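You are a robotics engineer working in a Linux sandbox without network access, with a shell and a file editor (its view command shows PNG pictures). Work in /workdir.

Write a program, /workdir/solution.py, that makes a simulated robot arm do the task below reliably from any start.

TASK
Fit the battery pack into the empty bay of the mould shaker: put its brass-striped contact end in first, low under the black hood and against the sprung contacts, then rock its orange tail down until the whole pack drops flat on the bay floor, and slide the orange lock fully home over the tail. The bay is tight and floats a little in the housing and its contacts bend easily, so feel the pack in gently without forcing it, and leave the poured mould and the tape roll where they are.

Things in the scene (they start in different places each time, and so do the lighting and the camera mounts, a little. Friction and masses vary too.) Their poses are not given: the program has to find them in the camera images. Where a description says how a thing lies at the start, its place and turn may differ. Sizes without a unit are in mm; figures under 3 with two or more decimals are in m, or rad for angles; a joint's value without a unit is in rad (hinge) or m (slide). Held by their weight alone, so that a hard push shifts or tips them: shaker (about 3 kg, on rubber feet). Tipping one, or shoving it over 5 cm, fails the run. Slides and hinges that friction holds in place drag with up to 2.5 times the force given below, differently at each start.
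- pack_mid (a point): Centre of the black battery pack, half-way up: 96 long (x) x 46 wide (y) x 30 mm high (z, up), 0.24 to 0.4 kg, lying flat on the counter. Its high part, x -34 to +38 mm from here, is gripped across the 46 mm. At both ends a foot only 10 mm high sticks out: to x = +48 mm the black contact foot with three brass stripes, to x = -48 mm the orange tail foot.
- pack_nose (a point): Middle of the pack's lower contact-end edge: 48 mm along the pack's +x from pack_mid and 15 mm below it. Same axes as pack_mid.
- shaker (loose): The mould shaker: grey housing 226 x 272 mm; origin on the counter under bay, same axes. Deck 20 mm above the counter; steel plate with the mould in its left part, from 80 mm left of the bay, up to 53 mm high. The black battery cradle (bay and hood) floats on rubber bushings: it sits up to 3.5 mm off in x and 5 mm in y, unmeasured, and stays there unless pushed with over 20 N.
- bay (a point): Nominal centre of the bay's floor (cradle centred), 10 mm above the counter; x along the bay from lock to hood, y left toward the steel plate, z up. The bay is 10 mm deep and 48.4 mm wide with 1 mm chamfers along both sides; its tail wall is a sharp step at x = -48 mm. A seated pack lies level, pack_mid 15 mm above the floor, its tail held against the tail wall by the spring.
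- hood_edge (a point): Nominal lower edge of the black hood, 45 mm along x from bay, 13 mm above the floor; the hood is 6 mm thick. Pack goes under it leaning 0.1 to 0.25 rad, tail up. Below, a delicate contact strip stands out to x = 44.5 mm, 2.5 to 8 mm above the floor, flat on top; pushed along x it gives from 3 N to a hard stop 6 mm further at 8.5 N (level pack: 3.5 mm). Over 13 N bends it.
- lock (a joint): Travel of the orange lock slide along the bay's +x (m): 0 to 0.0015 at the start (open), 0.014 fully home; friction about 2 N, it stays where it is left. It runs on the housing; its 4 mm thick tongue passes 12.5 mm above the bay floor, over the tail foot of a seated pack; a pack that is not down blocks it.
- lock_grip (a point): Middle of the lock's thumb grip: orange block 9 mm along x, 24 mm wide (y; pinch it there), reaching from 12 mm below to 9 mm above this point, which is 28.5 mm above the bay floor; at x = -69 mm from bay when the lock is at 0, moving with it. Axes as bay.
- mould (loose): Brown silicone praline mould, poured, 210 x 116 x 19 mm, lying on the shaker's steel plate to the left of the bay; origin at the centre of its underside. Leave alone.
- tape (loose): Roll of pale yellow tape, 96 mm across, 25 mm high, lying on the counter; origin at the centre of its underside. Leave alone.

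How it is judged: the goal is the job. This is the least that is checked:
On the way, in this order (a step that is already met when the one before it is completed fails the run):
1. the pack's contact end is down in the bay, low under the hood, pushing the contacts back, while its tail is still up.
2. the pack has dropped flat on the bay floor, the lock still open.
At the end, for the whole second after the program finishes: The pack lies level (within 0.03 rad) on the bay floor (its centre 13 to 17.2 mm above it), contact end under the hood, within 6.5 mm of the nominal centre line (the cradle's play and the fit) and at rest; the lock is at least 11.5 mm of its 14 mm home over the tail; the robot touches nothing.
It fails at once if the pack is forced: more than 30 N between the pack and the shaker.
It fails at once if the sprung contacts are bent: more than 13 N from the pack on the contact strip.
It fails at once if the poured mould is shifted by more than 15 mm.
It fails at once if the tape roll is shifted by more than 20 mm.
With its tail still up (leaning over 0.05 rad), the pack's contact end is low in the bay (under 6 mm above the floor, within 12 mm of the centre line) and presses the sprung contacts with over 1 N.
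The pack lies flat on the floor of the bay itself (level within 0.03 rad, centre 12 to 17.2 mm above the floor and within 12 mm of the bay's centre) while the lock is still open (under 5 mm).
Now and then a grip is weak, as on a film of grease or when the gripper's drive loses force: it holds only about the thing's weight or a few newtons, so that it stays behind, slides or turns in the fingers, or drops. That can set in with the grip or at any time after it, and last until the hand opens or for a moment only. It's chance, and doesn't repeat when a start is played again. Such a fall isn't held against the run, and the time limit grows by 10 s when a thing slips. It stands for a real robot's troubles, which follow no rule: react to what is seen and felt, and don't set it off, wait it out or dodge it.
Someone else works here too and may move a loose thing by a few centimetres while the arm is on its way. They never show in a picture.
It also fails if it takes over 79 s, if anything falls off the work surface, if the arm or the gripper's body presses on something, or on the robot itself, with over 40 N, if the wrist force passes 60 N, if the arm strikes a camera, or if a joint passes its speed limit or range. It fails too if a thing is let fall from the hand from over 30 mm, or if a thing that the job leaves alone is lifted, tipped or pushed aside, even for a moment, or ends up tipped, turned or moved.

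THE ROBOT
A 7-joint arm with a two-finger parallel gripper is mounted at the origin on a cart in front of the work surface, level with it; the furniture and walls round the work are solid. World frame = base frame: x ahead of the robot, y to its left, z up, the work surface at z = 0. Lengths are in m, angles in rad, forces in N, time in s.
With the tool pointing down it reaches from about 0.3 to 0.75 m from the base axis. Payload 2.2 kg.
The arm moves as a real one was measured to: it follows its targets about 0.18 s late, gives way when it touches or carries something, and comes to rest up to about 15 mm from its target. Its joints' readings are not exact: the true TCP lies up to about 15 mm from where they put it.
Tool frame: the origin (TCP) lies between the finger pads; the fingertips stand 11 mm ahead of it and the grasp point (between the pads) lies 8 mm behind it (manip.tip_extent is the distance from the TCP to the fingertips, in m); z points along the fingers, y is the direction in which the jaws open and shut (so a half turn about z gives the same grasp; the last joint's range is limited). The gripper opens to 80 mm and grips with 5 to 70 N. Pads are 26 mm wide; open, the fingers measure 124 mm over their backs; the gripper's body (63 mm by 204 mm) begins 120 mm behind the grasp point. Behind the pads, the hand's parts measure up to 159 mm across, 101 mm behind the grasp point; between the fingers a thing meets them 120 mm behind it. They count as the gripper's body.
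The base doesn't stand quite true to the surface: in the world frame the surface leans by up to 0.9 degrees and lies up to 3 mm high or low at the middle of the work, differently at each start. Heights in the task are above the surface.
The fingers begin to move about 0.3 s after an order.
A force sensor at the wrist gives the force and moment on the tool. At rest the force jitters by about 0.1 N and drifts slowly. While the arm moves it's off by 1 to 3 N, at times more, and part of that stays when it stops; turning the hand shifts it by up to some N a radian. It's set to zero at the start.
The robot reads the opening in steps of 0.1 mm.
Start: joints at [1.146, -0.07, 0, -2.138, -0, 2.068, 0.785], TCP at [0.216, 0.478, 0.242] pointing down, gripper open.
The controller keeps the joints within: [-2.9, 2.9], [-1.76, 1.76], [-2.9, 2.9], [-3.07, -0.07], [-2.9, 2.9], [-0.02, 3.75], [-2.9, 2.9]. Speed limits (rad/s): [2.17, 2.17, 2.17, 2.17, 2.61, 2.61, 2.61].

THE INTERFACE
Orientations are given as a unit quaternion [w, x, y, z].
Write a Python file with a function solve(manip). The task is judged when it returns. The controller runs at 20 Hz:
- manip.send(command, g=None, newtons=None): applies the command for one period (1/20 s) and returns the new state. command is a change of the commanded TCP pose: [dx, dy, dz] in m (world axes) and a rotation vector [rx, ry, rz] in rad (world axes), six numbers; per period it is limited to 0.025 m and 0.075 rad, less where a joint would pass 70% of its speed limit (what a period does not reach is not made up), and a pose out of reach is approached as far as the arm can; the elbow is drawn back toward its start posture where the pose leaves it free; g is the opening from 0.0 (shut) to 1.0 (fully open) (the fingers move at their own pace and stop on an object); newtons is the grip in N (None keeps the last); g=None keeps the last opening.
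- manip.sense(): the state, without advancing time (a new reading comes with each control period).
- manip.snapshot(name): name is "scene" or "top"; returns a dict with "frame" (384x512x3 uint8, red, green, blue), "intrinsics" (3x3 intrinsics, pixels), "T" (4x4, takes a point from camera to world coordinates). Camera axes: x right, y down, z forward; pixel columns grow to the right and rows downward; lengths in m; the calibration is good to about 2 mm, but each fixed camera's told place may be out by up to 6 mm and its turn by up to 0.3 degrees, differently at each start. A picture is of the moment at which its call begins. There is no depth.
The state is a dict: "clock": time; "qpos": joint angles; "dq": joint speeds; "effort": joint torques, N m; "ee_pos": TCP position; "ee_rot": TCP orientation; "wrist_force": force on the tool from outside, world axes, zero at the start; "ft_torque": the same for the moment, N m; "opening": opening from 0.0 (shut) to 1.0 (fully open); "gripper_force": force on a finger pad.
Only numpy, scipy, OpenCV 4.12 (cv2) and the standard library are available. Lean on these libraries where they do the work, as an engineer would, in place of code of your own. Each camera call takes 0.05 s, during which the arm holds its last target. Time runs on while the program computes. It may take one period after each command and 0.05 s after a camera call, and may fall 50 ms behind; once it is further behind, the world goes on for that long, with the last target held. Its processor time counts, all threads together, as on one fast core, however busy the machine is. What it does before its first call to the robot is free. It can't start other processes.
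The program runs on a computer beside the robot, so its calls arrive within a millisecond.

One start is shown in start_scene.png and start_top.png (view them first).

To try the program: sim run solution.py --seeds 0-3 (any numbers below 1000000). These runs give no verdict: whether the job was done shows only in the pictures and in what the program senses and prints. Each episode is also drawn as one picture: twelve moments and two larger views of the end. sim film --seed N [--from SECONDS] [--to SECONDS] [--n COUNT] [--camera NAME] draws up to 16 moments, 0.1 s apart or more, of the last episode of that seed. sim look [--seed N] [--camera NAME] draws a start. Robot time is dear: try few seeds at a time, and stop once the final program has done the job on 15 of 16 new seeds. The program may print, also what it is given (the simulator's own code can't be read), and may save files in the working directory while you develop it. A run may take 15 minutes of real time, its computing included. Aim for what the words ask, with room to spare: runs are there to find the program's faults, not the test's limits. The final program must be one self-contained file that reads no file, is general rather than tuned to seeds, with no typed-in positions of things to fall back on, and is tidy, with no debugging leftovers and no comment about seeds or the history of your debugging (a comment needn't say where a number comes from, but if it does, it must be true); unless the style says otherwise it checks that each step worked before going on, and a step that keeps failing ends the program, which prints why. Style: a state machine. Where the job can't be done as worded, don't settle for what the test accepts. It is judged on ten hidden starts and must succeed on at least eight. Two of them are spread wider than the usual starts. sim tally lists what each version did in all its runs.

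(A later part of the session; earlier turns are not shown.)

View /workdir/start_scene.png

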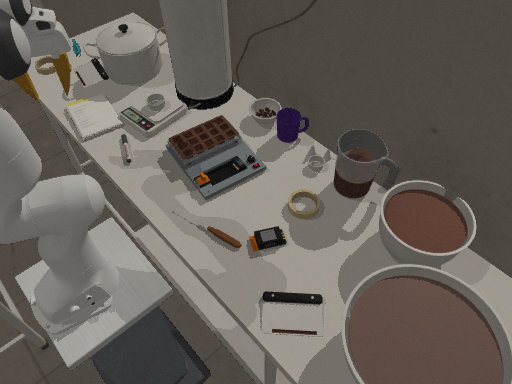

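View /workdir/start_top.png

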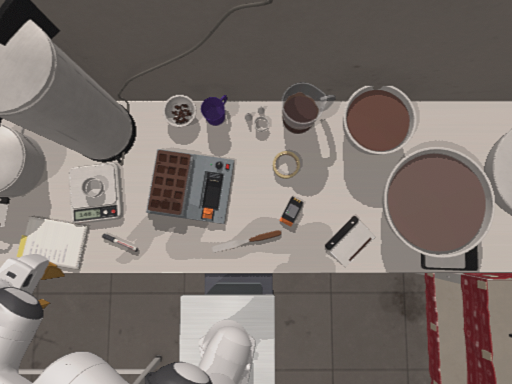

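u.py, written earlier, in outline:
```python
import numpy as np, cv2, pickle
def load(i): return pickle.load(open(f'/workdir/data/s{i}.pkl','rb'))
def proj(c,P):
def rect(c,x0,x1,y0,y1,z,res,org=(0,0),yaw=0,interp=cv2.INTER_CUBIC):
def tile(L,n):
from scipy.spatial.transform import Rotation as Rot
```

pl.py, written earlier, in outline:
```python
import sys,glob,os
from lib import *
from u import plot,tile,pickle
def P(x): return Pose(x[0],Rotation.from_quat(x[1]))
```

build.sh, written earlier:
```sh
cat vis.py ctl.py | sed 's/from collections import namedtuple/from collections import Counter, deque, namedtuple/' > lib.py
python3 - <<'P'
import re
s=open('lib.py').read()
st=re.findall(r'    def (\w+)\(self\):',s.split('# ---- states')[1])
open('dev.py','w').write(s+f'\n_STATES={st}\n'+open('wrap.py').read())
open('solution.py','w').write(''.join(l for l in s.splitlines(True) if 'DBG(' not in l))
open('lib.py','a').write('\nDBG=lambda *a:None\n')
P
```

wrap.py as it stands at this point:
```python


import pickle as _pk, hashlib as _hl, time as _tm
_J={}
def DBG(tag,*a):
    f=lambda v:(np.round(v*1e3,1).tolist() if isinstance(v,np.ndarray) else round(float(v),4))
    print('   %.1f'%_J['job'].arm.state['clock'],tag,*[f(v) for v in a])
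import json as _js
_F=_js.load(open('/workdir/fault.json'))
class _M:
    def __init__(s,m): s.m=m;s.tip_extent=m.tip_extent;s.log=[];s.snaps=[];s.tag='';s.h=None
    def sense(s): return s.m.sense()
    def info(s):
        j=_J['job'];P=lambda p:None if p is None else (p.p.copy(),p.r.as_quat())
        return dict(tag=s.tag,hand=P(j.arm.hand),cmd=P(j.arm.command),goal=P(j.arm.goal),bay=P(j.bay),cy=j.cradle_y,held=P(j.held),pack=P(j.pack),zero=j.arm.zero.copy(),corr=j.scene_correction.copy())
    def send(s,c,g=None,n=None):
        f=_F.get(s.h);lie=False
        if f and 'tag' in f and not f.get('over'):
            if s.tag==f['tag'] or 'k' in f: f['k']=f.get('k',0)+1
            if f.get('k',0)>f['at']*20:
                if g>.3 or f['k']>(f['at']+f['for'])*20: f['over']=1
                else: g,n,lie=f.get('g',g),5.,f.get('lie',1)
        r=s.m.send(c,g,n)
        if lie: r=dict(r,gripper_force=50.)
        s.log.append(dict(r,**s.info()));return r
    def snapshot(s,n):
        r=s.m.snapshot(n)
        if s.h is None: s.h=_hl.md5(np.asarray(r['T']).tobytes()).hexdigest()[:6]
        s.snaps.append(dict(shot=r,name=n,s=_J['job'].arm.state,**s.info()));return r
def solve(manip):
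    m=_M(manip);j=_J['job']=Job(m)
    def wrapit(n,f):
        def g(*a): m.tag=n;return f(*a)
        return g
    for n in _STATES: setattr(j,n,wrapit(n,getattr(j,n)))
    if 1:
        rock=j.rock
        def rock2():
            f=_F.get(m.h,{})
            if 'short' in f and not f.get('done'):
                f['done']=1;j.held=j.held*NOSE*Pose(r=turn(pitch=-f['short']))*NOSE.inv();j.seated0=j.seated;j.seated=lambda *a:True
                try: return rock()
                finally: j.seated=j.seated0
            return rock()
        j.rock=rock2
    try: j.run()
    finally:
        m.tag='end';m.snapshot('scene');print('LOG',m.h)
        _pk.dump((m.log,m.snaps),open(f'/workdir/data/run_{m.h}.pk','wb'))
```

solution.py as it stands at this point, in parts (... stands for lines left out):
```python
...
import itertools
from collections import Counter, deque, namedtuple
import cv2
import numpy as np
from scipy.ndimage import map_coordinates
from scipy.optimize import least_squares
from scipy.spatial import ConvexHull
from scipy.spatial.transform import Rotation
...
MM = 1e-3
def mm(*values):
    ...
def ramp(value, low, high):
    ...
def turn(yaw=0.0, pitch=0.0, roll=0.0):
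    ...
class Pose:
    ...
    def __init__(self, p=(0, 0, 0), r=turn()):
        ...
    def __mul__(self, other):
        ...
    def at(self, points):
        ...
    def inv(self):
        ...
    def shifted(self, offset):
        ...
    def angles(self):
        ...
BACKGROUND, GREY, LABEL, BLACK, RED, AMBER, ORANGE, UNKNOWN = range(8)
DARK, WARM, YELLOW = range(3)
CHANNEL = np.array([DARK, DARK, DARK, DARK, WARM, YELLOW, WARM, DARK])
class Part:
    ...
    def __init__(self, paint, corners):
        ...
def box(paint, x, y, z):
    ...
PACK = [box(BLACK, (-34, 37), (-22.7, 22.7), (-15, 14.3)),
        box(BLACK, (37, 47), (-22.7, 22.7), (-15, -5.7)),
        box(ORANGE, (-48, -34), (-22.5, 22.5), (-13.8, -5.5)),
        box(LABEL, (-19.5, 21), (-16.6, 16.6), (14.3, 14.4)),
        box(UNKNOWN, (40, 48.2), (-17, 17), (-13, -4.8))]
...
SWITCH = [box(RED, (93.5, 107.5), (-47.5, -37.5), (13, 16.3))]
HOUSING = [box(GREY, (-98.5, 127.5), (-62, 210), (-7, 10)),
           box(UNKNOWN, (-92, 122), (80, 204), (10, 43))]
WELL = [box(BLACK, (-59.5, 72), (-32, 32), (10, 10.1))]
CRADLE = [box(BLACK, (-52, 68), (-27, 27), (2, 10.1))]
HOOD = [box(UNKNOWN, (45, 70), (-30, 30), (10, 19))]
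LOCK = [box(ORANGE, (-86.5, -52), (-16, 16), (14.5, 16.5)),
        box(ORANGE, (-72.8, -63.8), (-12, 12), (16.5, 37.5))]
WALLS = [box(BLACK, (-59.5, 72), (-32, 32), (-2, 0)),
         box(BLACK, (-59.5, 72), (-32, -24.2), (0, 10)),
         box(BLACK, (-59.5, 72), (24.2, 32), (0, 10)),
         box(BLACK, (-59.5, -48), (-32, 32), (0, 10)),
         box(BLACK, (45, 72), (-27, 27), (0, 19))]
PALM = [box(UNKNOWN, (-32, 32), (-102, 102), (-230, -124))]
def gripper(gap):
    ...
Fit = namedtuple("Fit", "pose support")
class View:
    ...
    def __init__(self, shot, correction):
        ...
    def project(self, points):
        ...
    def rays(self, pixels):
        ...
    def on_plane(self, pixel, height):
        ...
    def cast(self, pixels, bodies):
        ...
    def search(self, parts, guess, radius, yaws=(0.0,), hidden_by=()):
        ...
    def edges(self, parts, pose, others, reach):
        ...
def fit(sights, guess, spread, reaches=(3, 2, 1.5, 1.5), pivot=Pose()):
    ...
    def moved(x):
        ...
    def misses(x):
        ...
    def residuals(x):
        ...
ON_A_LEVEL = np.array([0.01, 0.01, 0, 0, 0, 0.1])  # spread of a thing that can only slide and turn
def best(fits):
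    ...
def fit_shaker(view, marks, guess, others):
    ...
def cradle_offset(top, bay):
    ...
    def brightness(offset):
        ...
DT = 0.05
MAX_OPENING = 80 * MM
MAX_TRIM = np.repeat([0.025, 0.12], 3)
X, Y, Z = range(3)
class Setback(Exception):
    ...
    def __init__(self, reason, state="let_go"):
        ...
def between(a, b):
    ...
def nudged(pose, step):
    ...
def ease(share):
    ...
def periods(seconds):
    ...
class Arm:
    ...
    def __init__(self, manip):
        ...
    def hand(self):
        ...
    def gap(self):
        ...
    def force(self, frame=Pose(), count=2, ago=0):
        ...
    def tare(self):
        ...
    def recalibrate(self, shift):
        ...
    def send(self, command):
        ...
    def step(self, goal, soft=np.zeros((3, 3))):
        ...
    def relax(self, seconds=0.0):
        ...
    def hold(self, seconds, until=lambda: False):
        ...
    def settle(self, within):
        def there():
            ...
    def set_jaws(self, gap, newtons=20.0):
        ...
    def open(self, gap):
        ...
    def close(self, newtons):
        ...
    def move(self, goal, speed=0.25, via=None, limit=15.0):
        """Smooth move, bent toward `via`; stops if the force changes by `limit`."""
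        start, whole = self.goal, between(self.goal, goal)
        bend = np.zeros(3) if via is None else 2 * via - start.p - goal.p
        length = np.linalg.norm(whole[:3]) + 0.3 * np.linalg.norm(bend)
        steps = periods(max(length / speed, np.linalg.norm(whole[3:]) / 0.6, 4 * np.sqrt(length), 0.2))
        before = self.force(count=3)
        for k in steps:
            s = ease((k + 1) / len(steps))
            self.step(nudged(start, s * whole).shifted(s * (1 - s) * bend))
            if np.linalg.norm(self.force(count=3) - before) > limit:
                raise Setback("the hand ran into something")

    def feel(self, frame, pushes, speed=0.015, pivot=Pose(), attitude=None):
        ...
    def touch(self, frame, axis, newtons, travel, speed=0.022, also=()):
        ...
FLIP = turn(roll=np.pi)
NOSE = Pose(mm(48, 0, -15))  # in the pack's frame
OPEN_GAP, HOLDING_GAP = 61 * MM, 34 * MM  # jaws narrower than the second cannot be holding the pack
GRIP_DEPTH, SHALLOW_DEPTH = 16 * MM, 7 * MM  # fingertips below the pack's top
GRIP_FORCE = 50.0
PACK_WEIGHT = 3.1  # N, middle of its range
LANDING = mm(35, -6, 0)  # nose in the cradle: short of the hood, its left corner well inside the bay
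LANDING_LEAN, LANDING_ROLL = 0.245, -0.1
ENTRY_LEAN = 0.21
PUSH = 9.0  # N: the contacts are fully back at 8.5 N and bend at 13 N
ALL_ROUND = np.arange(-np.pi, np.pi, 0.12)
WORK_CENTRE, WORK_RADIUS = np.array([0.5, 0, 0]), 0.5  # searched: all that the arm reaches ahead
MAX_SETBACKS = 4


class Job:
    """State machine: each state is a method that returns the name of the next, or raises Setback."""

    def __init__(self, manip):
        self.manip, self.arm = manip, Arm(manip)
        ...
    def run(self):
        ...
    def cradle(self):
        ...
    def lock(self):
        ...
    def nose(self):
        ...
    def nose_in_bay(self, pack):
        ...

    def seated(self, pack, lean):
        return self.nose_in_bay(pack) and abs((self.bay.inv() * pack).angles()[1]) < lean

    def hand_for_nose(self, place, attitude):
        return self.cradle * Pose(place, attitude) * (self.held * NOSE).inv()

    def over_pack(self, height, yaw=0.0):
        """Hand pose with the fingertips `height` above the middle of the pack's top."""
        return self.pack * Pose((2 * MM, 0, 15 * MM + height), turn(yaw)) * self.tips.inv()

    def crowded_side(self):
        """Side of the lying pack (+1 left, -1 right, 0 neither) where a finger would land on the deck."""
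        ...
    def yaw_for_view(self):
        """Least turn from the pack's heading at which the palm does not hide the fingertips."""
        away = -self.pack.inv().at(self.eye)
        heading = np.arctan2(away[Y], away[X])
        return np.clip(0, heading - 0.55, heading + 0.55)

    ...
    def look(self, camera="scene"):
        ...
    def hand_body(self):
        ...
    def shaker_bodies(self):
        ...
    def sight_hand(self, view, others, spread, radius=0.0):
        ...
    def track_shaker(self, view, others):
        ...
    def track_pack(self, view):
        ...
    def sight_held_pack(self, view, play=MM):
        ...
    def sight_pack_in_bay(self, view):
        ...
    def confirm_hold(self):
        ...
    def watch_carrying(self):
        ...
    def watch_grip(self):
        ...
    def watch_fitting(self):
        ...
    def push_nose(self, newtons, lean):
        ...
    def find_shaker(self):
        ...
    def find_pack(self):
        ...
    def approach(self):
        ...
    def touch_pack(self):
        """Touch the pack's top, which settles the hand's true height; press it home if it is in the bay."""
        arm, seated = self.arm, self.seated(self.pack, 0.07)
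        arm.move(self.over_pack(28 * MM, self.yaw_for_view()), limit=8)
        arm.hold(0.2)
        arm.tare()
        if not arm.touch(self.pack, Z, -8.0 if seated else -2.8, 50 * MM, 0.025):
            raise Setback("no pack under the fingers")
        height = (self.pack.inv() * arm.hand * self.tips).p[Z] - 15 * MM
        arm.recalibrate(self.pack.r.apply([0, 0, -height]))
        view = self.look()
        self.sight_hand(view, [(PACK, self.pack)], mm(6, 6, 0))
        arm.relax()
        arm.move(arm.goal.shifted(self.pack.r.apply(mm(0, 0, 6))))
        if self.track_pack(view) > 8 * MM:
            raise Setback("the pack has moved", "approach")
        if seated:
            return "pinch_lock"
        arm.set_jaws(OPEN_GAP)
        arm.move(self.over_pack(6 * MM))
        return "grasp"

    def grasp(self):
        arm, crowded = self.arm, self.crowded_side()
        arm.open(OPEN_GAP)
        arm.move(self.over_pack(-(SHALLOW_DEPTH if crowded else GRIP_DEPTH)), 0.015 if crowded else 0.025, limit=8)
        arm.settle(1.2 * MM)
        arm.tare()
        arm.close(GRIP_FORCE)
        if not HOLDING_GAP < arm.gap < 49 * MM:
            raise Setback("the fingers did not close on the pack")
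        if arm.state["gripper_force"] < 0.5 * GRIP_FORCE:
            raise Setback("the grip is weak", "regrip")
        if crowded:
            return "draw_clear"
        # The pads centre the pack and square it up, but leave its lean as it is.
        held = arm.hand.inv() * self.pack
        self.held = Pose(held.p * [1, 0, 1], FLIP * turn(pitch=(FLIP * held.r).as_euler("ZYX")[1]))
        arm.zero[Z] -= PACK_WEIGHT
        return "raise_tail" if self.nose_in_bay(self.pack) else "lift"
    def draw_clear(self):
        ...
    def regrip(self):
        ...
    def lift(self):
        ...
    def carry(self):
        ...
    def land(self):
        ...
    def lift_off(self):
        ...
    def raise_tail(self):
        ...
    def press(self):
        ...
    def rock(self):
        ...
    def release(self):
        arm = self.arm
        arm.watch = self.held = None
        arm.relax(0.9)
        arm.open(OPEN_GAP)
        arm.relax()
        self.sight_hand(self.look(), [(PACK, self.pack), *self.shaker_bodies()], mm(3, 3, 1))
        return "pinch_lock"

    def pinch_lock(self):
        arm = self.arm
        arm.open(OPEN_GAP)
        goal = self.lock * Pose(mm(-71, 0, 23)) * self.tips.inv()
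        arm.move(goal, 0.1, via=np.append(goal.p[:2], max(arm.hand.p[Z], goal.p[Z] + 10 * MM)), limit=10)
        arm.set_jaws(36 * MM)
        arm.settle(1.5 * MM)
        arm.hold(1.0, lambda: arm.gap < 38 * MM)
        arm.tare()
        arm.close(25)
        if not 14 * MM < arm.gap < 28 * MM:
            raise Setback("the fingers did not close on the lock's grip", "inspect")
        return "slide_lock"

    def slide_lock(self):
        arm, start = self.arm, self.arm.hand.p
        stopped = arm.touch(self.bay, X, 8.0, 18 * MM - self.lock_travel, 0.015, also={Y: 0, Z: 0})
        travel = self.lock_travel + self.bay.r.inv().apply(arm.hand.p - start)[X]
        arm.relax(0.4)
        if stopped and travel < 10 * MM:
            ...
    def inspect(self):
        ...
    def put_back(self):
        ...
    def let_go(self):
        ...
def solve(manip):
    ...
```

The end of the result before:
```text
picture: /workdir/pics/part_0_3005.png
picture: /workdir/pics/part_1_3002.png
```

```bash
cd /workdir; cat > t22.py <<'E'
from u import *
import glob
F=sorted(glob.glob('data/s[0-9].pkl'))[:3];L=[]
for f in F:
    d=pickle.load(open(f,'rb'))
    for z in(.1,.15,.17,.19):
        a,b=[rect(d[c],.55,.9,-.45,-.1,z,.0008).astype(float) for c in('top','scene')]
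        im=np.dstack([b.mean(2),a.mean(2)*.5+b.mean(2)*.5,a.mean(2)]);im=np.clip(im*1.3,0,255).astype(np.uint8)
        for k in range(0,8):
            p=int(k*.05/.0008);cv2.putText(im,'%.2f'%(.9-k*.05),(0,p+4),0,.35,(0,255,0));cv2.putText(im,'%.2f'%(-.1-k*.05),(p-14,12),0,.35,(0,255,0))
        cv2.putText(im,str(z),(200,420),0,.6,(0,255,255));L.append(im)
cv2.imwrite('z.png',tile(L,4))
E
python3 t22.py
```

View /workdir/z.png

View /workdir/pics/part_0_3005.png

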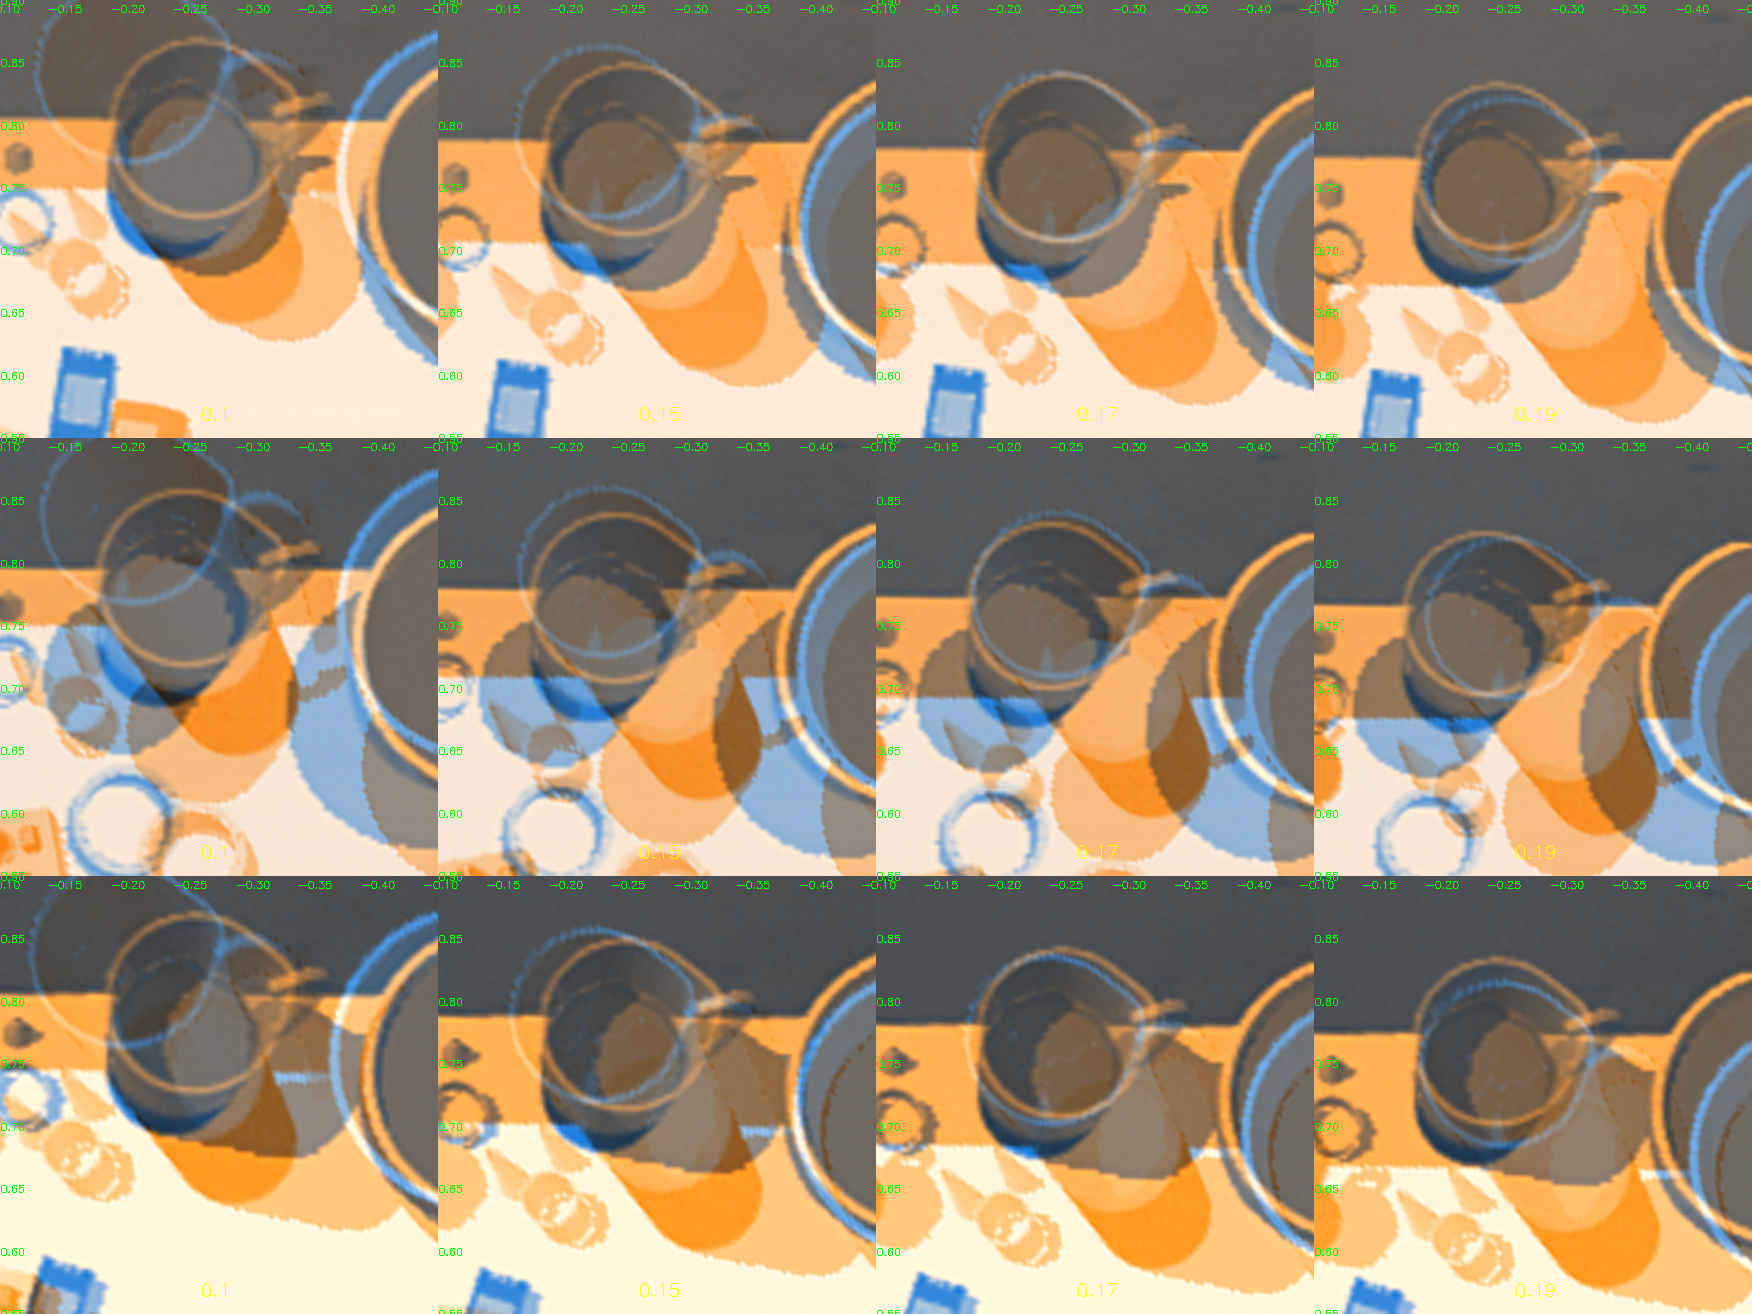

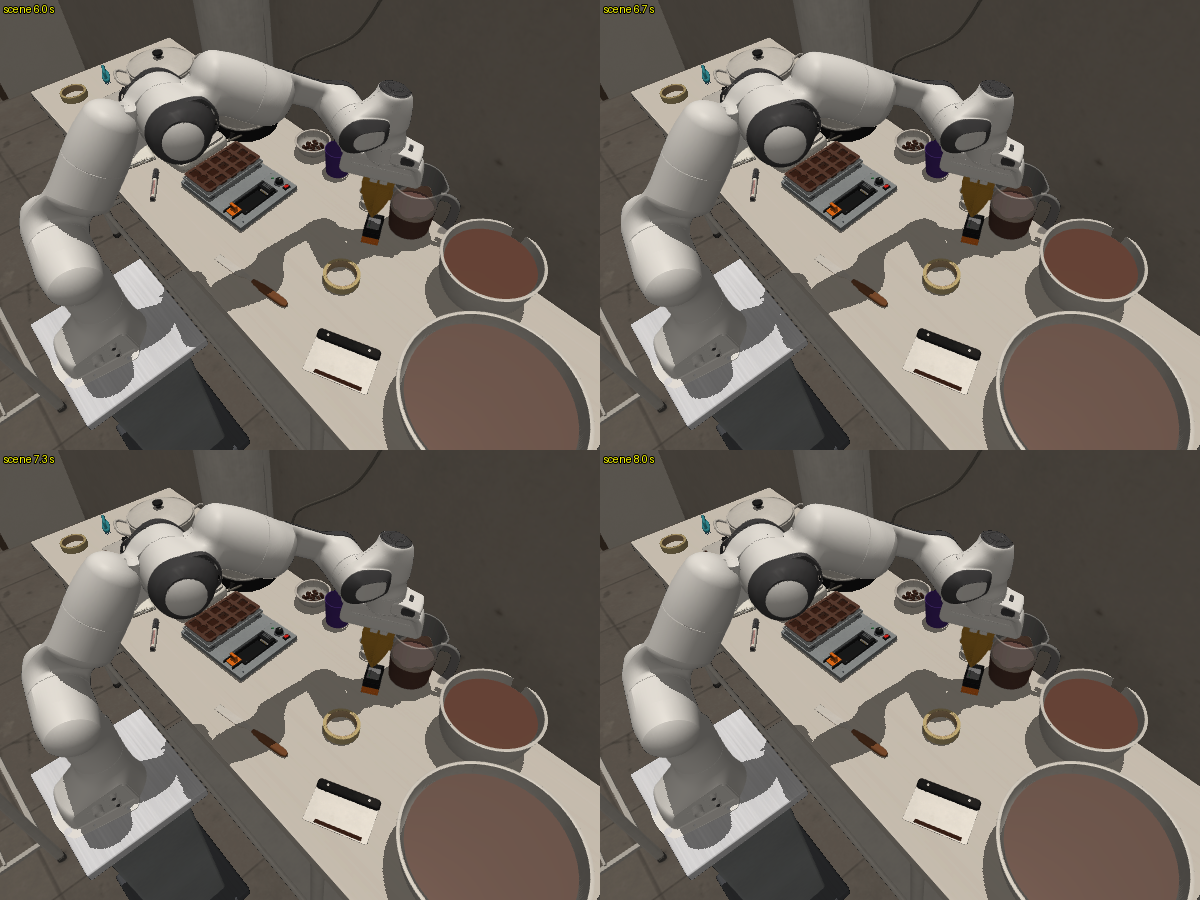

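```bash
cd /workdir; python3 - <<'E'
s=open('ctl.py').read()
s=s.replace("MAX_SETBACKS = 4\n","PALM_LIMIT = 0.695  # the lowered palm stays this side of the tall things along the back of the counter\nMAX_SETBACKS = 4\n")
s=s.replace("def over_pack(self, height, yaw=0.0):","def over_pack(self, height, yaw=0.0, lean=0.0):").replace("15 * MM + height), turn(yaw))","15 * MM + height), turn(yaw, lean))")
s=s.replace('''"""Least turn from the pack's heading at which the palm does not hide the fingertips."""
        away = -self.pack.inv().at(self.eye)
        heading = np.arctan2(away[Y], away[X])
        return np.clip(0, heading - 0.55, heading + 0.55)
''','''"""Turn from the pack's heading that shows the scene camera the fingertips past the palm."""
        away = -self.pack.inv().at(self.eye)
        return np.arctan2(away[Y], away[X]) - 0.55
''')
s=s.replace('''            return "pinch_lock"
        arm.set_jaws(OPEN_GAP)
        arm.move(self.over_pack(6 * MM))
        return "grasp"
''','''            return "pinch_lock"
        if self.over_pack(0).at(PALM[0].corners)[:, X].max() > PALM_LIMIT:
            raise Setback("the pack lies too far back to be gripped as it is", "square_up")
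        arm.set_jaws(OPEN_GAP)
        arm.move(self.over_pack(6 * MM))
        return "grasp"

    def square_up(self):
        """With the hand leaning toward the robot, turn a far pack straight and draw it within the limit."""
        arm, yaw = self.arm, self.pack.angles()[0]
        skew, lean = -np.clip(yaw, -0.45, 0.45), -0.3
        arm.set_jaws(MAX_OPENING)
        arm.move(self.over_pack(10 * MM, skew, lean), limit=8)
        arm.open(MAX_OPENING)
        arm.move(self.over_pack(-12 * MM, skew, lean), 0.025, limit=8)
        arm.close(30)
        self.pack = Pose(np.minimum(self.pack.p, [PALM_LIMIT - 45 * MM, np.inf, np.inf]))
        arm.move(self.over_pack(-11 * MM, 0, lean), 0.04)
        arm.settle(2 * MM)
        arm.open(OPEN_GAP)
        arm.move(self.over_pack(40 * MM, 0, lean))
        return "approach"
''')
open('ctl.py','w').write(s)
E
sh build.sh; for s in 3005 3002 119; do sim run dev.py --seeds $s > out_$s.txt & done; wait; for s in 3005 3002 119; do grep -vE " (offset|wall|bay|lockgap|shaker) " out_$s.txt; done
```

View /workdir/pics/part_1_3002.png

```text
seed 3005: ran (60.26 s, 0.41 s of it while the program computed)
  peaks (forces smoothed over 0.04 s; joint_speed as a share of its limit): {'wrist_N': 14.09, 'joint_speed': 0.57}; upsets: ['pack was moved 35 mm at 3.1 s']
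  printed:
       0.0 found [643.7, -201.9, 13.2] [541.9, 0.0, 0.0] 0.9331 [159.9, -300.2, -11.8]
       5.0 hand [-7.5, -1.7, -5.6] 0.9592
       5.0 pack [33.2, 3.2, -0.0] -0.0026 0.9829
       6.4 hand [-0.6, 0.7, 0.2] 0.94
       6.4 pack [0.0, -0.0, 0.0] 0.0023 0.9868
       8.0 touch 0.0119
       8.0 hand [7.9, 6.2, -0.0] 0.95
       8.4 pack [0.0, 0.0, 0.0] -0.0003 0.9923
    8.4 s, touch_pack: the pack lies too far back to be gripped as it is
       16.1 hand [-0.4, 0.2, 0.3] 1.0
       16.1 pack [13.4, 31.7, 0.0] -0.5727 0.9412
       17.4 hand [0.2, -0.1, 0.4] 0.88
       17.4 pack [0.3, 0.5, 0.0] 0.0074 0.9767
       19.9 touch -0.0079
       19.9 hand [-5.8, -5.3, 0.0] 0.9545
       20.3 pack [0.6, -0.2, 0.0] 0.0146 0.9911
    20.3 s, touch_pack: the pack lies too far back to be gripped as it is
       26.5 hand [-0.1, 0.4, 0.7] 0.8627
       26.5 pack [-1.5, -3.2, 0.0] -0.0144 0.9324
       28.8 touch -0.0
       28.8 hand [-0.2, -0.5, 0.0] 0.9375
       29.1 pack [-0.1, -0.1, 0.0] -0.0043 0.969
       32.0 inhand [-2.2, -0.5, 9.6] [1.8, -0.9, 5.3] 0.0422
       35.5 hand [1.0, -0.1, 1.1] 0.9885
       35.5 held [0.3, -0.3, -6.3] [-0.0, -17.4, 0.0] 1.0
       38.7 first [35.9, -6.3, 6.3] [-4.1, 243.6, -102.8]
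       41.5 floor [38.7, 3.1, -2.3] [-4.8, 245.5, 2.8]
       41.5 held [0.6, -1.0, 0.3] [-0.0, -31.3, 0.0] 1.0
       44.4 pressed [48.0, 3.0, 2.2] [4.9, 209.3, 2.3]
       44.4 held [-0.5, -1.4, -1.7] [-0.0, 8.8, -0.0] 1.0
       49.2 rocked [49.5, 5.6, 3.9] [0.4, -5.3, -1.0]
       49.2 inbay [46.2, 0.4, 0.1] 0.056 1.0
       50.7 hand [0.0, -4.3, -0.4] 0.9625
       56.4 lock 1.0 0.0135
       58.8 inbay [44.9, 0.9, 0.2] 0.0357 0.9841
       58.8 final 0.0129 0.9677
    Pack seated and locked after 58.8 s.
    LOG a64fb6
seed 3005 drawn, picture: /workdir/pics/film_79_3005.png
1 run
seed 3002: ran (38.68 s, 0.47 s of it while the program computed)
  peaks (forces smoothed over 0.04 s; joint_speed as a share of its limit): {'wrist_N': 8.98, 'joint_speed': 0.34}
  printed:
       0.0 found [586.4, -106.0, 15.4] [-426.8, 0.0, 0.0] 0.9967 [126.1, -207.7, -9.6]
       4.9 hand [-7.4, 6.0, -0.4] 0.9
       4.9 pack [-0.1, 0.1, 0.0] -0.0014 0.9783
       6.9 touch 0.0052
       6.9 hand [1.9, 1.9, 0.0] 0.9375
       7.3 pack [0.2, -0.0, 0.0] 0.0039 0.9771
       10.8 inhand [-2.4, 0.3, 10.3] [-2.1, 4.2, -4.9] 0.0433
       13.8 hand [-0.5, 2.2, 1.8] 0.9655
       13.8 held [-0.3, -0.1, -0.7] [-0.0, -17.9, 0.0] 1.0
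       16.7 first [35.5, -7.3, 7.5] [-0.7, 243.5, -106.1]
       20.0 floor [40.6, 5.1, -1.0] [-4.5, 243.2, 2.7]
       20.0 held [0.1, -0.7, 0.4] [0.0, -6.7, -0.0] 1.0
       22.9 pressed [48.4, 5.2, 0.4] [6.7, 208.4, 2.6]
       22.9 held [-0.6, -1.3, -0.6] [-0.0, -6.8, 0.0] 1.0
       27.8 rocked [49.1, 7.9, 1.8] [0.6, -5.0, -1.3]
       27.8 inbay [44.8, 0.9, 0.2] 0.054 1.0
       29.2 hand [0.3, -3.3, -0.3] 0.9863
       35.0 lock 1.0 0.0138
       37.3 inbay [43.3, 1.3, 0.7] 0.0541 0.9718
       37.3 final 0.0124 1.0
    Pack seated and locked after 37.3 s.
    LOG b0f0c8
seed 3002 drawn, picture: /workdir/pics/film_80_3002.png
1 run
seed 119: ran (49.33 s, 0.43 s of it while the program computed)
  peaks (forces smoothed over 0.04 s; joint_speed as a share of its limit): {'wrist_N': 9.33, 'joint_speed': 0.57}; upsets: ['pack was moved 27 mm at 3.1 s']
  printed:
       0.0 found [648.3, -194.4, 13.5] [513.8, 0.0, 0.0] 0.9841 [229.7, -209.9, -11.5]
       5.0 hand [-5.2, 8.3, 1.2] 0.9592
       5.0 pack [-27.1, -5.9, -0.0] 0.0002 1.0
       6.2 hand [-0.2, -0.2, -0.1] 1.0
       6.2 pack [0.1, -0.1, 0.0] -0.0006 0.9867
       8.0 touch 0.0078
       8.0 hand [3.7, 2.5, 0.0] 0.9231
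       8.3 pack [0.7, -0.2, 0.0] -0.0059 1.0
    8.3 s, touch_pack: the pack lies too far back to be gripped as it is
       15.2 hand [0.3, 0.9, 1.0] 0.96
       15.2 pack [0.8, -2.1, 0.0] 0.1157 0.9862
       17.4 touch 0.0007
       17.4 hand [-0.3, -0.6, 0.0] 0.9556
       17.7 pack [0.5, 0.0, 0.0] -0.0042 0.9839
       20.6 inhand [-2.7, -0.1, 10.4] [0.7, 0.2, -0.2] 0.0434
       24.0 hand [-0.6, 2.1, 1.6] 0.9846
       24.0 held [-0.1, -0.2, -1.1] [0.0, -1.0, -0.0] 1.0
       27.0 first [35.6, -6.3, 5.9] [-0.5, 245.2, -102.7]
       30.0 floor [41.4, 4.1, -2.6] [-4.1, 244.5, 2.7]
       30.0 held [0.2, -0.7, 0.3] [-0.0, 2.3, 0.0] 0.9649
       33.4 pressed [50.1, 4.2, 0.8] [1.6, 213.5, 0.4]
       33.4 held [-1.0, -1.5, -1.5] [-0.0, 2.7, -0.0] 1.0
       38.3 rocked [50.7, 7.2, 2.1] [0.6, -4.7, -1.3]
       38.3 inbay [46.6, -0.4, 0.2] 0.0636 0.9762
       39.7 hand [-0.5, -3.9, -0.4] 0.9595
       45.6 lock 1.0 0.0145
       47.9 inbay [46.2, 0.7, 0.2] 0.0196 1.0
       47.9 final 0.0134 1.0
    Pack seated and locked after 47.9 s.
    LOG 0baf24
seed 119 drawn, picture: /workdir/pics/film_81_119.png
1 run
```

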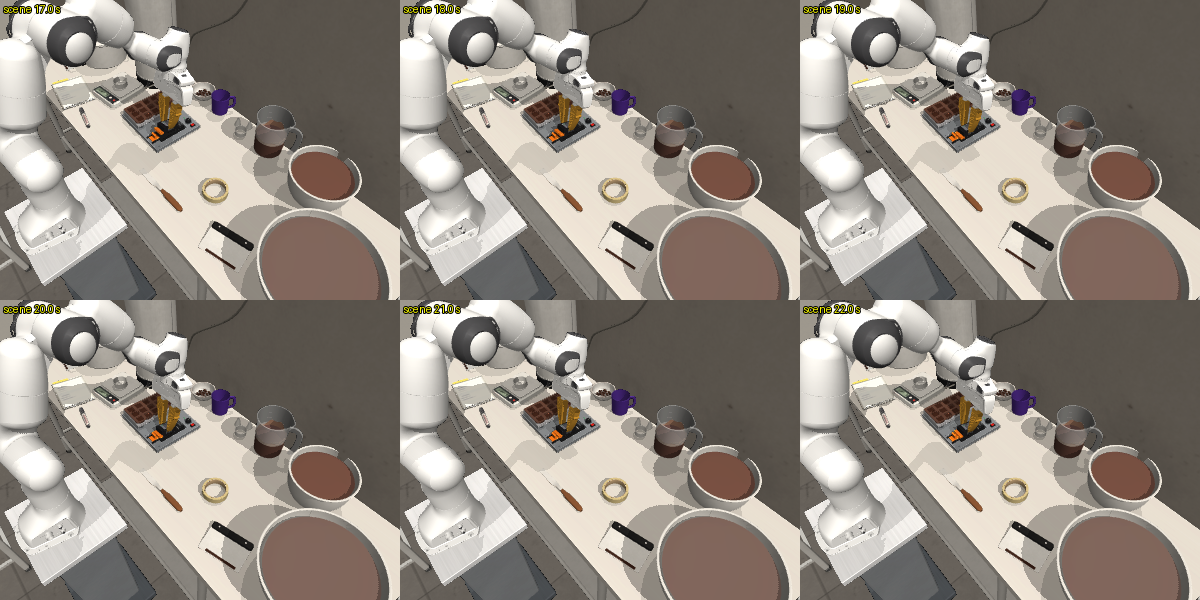

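```bash
cd /workdir; python3 - <<'E'
from pl import *
log,_=get('a64fb6');log=[l for l in log if 6<l['clock']<18];A=lambda k:np.array([l[k] for l in log])
H=[P(l['hand']) for l in log];T=np.array([h.at(mm(0,0,11)) for h in H])
plot(A('clock'),[('tip xy',(T[:,:2]-[.677,-.199])*1e3),('tip z',T[:,2]*1e3),('ypr',[(h.r*FLIP).as_euler('ZYX') for h in H]),('err',[between(P(l['hand']),P(l['goal']))[:3]*1e3 for l in log]),('F',A('wrist_force')),('g',np.c_[A('opening')*80,A('gripper_force')])],list(A('tag')),H=170,W=1400)
E
sim film --seed 3005 --from 10 --to 15.5 --n 12
```

View /workdir/z.png

```text
picture: /workdir/pics/part_2_3005.png
```

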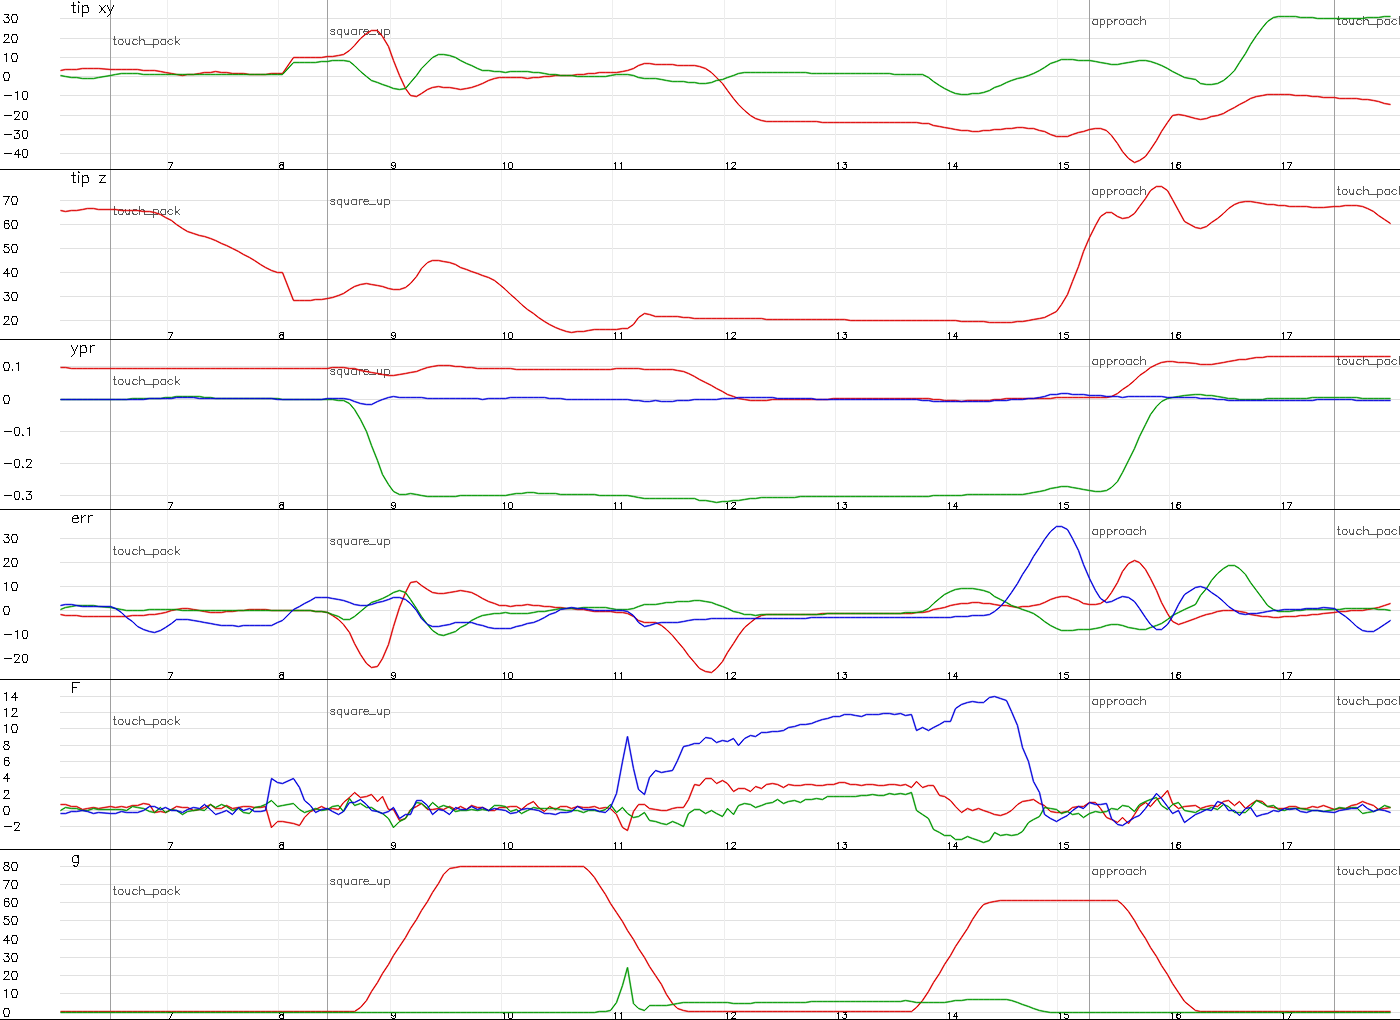

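```bash
cd /workdir; python3 - <<'E'
s=open('ctl.py').read()
s=s.replace('''        steps = periods(max(length / speed, np.linalg.norm(whole[3:]) / 0.6, 4 * np.sqrt(length), 0.2))
''','''        tilt, twist = np.linalg.norm(whole[3:5]), abs(whole[5])
        steps = periods(max(length / speed, 4 * np.sqrt(length), tilt / 0.25, twist / 0.6, 0.2))
''')
s=s.replace('''        arm.move(self.over_pack(28 * MM, self.yaw_for_view()), limit=8)
''','''        far_back = self.over_pack(0).at(PALM[0].corners)[:, X].max() > PALM_LIMIT
        lean = -0.2 if far_back else 0.0
        arm.move(self.over_pack(28 * MM, self.yaw_for_view(), lean), limit=8)
''')
s=s.replace("self.tips).p[Z] - 15 * MM\n","self.tips).p[Z] - (15 + 13 * abs(lean)) * MM\n")
s=s.replace("        if self.over_pack(0).at(PALM[0].corners)[:, X].max() > PALM_LIMIT:\n            raise","        if far_back:\n            raise")
s=s.replace('''        arm.close(30)
''','''        arm.close(30)
        if arm.gap < HOLDING_GAP:
            raise Setback("the fingers did not close on the pack")
''')
s=s.replace("arm.move(self.over_pack(-12 * MM, skew, lean)","arm.move(self.over_pack(-14 * MM, skew, lean)").replace("arm.move(self.over_pack(-11 * MM, 0, lean), 0.04)","arm.move(self.over_pack(-13 * MM, 0, lean), 0.04)")
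open('ctl.py','w').write(s)
E
echo '{"b0f0c8":{"tag":"grasp","at":0.3,"for":9,"lie":0}}' > fault.json; sed -i "s/if g>.3 or f\['k'\]/if g>.3 and not f.get('on'): pass\n                elif g>.3 or f['k']/; s/else: g,n,lie=f.get('g',g),5.,f.get('lie',1)/else: g,n,lie=f.get('g',g),5.,f.get('lie',1);f['on']=1/" wrap.py
sh build.sh; for s in 3005 3002; do sim run dev.py --seeds $s > out_$s.txt & done; wait; for s in 3005 3002; do grep -vE " (offset|wall|bay|lockgap|shaker) " out_$s.txt; done
```

```text
seed 3005: ran (39.79 s, 0.39 s of it while the program computed)
  peaks (forces smoothed over 0.04 s; joint_speed as a share of its limit): {'wrist_N': 4.41, 'joint_speed': 0.32}; upsets: ['pack was moved 35 mm at 3.1 s']
  printed:
       0.0 found [643.7, -201.9, 13.2] [542.3, 0.0, 0.0] 0.9268 [159.9, -300.2, -11.8]
       5.1 hand [-7.4, -1.6, -5.5] 0.9592
       5.1 pack [33.1, 3.1, -0.0] -0.0024 0.9831
       6.4 hand [-0.6, 0.6, 0.2] 0.92
       6.4 pack [0.1, -0.0, 0.0] 0.0018 0.9868
       9.1 touch 0.0024
       9.1 hand [0.6, -2.2, 0.1] 0.9091
       9.4 pack [0.4, -0.1, 0.0] 0.0016 0.9916
    9.4 s, touch_pack: the pack lies too far back to be gripped as it is
       16.4 hand [-0.5, 2.3, 1.1] 0.9592
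       16.4 pack [0.5, 0.8, 0.0] 0.1211 0.9286
       19.0 touch 0.0012
       19.0 hand [1.5, 0.4, 0.3] 0.9583
       19.3 pack [0.6, -0.5, 0.0] 0.0048 0.9528
    19.3 s, touch_pack: the pack lies too far back to be gripped as it is
       25.7 hand [-0.6, 0.5, 0.2] 0.9796
       25.7 pack [1.1, -1.1, 0.0] 0.1158 0.9281
       28.3 touch 0.0005
       28.3 hand [1.0, 0.2, 0.2] 1.0
       28.6 pack [0.5, -0.2, 0.0] 0.0004 0.9843
    28.6 s, touch_pack: the pack lies too far back to be gripped as it is
       35.0 hand [-0.7, -0.0, -0.3] 0.9388
       35.0 pack [1.6, -2.1, 0.0] 0.1074 0.9281
       37.7 touch -0.0
       37.7 hand [1.0, 0.4, 0.2] 1.0
       38.0 pack [0.5, -0.5, 0.0] 0.0058 0.9606
    38.0 s, touch_pack: the pack lies too far back to be gripped as it is
    Giving up: step 'touch_pack' keeps failing.
    LOG a64fb6
seed 3005 drawn, picture: /workdir/pics/film_83_3005.png
1 run
seed 3002: ran (41.55 s, 0.45 s of it while the program computed)
  peaks (forces smoothed over 0.04 s; joint_speed as a share of its limit): {'wrist_N': 9.19, 'joint_speed': 0.34}
  printed:
       0.0 found [586.5, -106.0, 15.4] [-427.6, 0.0, 0.0] 0.9967 [126.1, -207.7, -9.6]
       4.8 hand [-7.3, 5.9, -0.4] 0.92
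       4.8 pack [-0.2, 0.1, 0.0] -0.001 0.9855
       6.8 touch 0.0052
       6.8 hand [1.8, 2.3, 0.0] 0.8936
       7.2 pack [0.2, -0.0, 0.0] 0.0027 0.9846
    11.3 s, grasp: the grip is weak
       11.8 pack [-1.1, -0.9, 0.0] -0.0079 0.9792
       13.6 inhand [-1.8, 0.0, 9.7] [0.5, -2.3, -0.2] 0.0434
       16.6 hand [-0.3, 2.1, 1.8] 0.9762
       16.6 held [-1.0, -0.1, -0.4] [-0.0, -28.4, -0.0] 0.9701
       19.5 first [35.2, -6.4, 7.8] [0.3, 245.0, -101.5]
       22.6 floor [40.4, 5.1, -0.8] [-4.6, 242.8, 2.3]
       22.6 held [0.5, -0.7, 0.2] [-0.0, -22.8, 0.0] 1.0
       25.7 pressed [48.4, 5.3, 0.5] [6.4, 210.6, 2.1]
       25.7 held [-0.6, -1.3, -0.5] [0.0, -17.7, -0.0] 1.0
       30.6 rocked [49.0, 8.1, 1.9] [0.6, -4.8, -1.1]
       30.6 inbay [44.7, 0.8, 0.1] 0.0568 1.0
       32.0 hand [-0.0, -3.8, -0.4] 0.9863
       37.8 lock 1.0 0.0141
       40.1 inbay [43.3, 1.3, 0.7] 0.0543 0.9718
       40.1 final 0.0121 0.9655
    Pack seated and locked after 40.1 s.
    LOG b0f0c8
seed 3002 drawn, picture: /workdir/pics/film_82_3002.png
1 run
```

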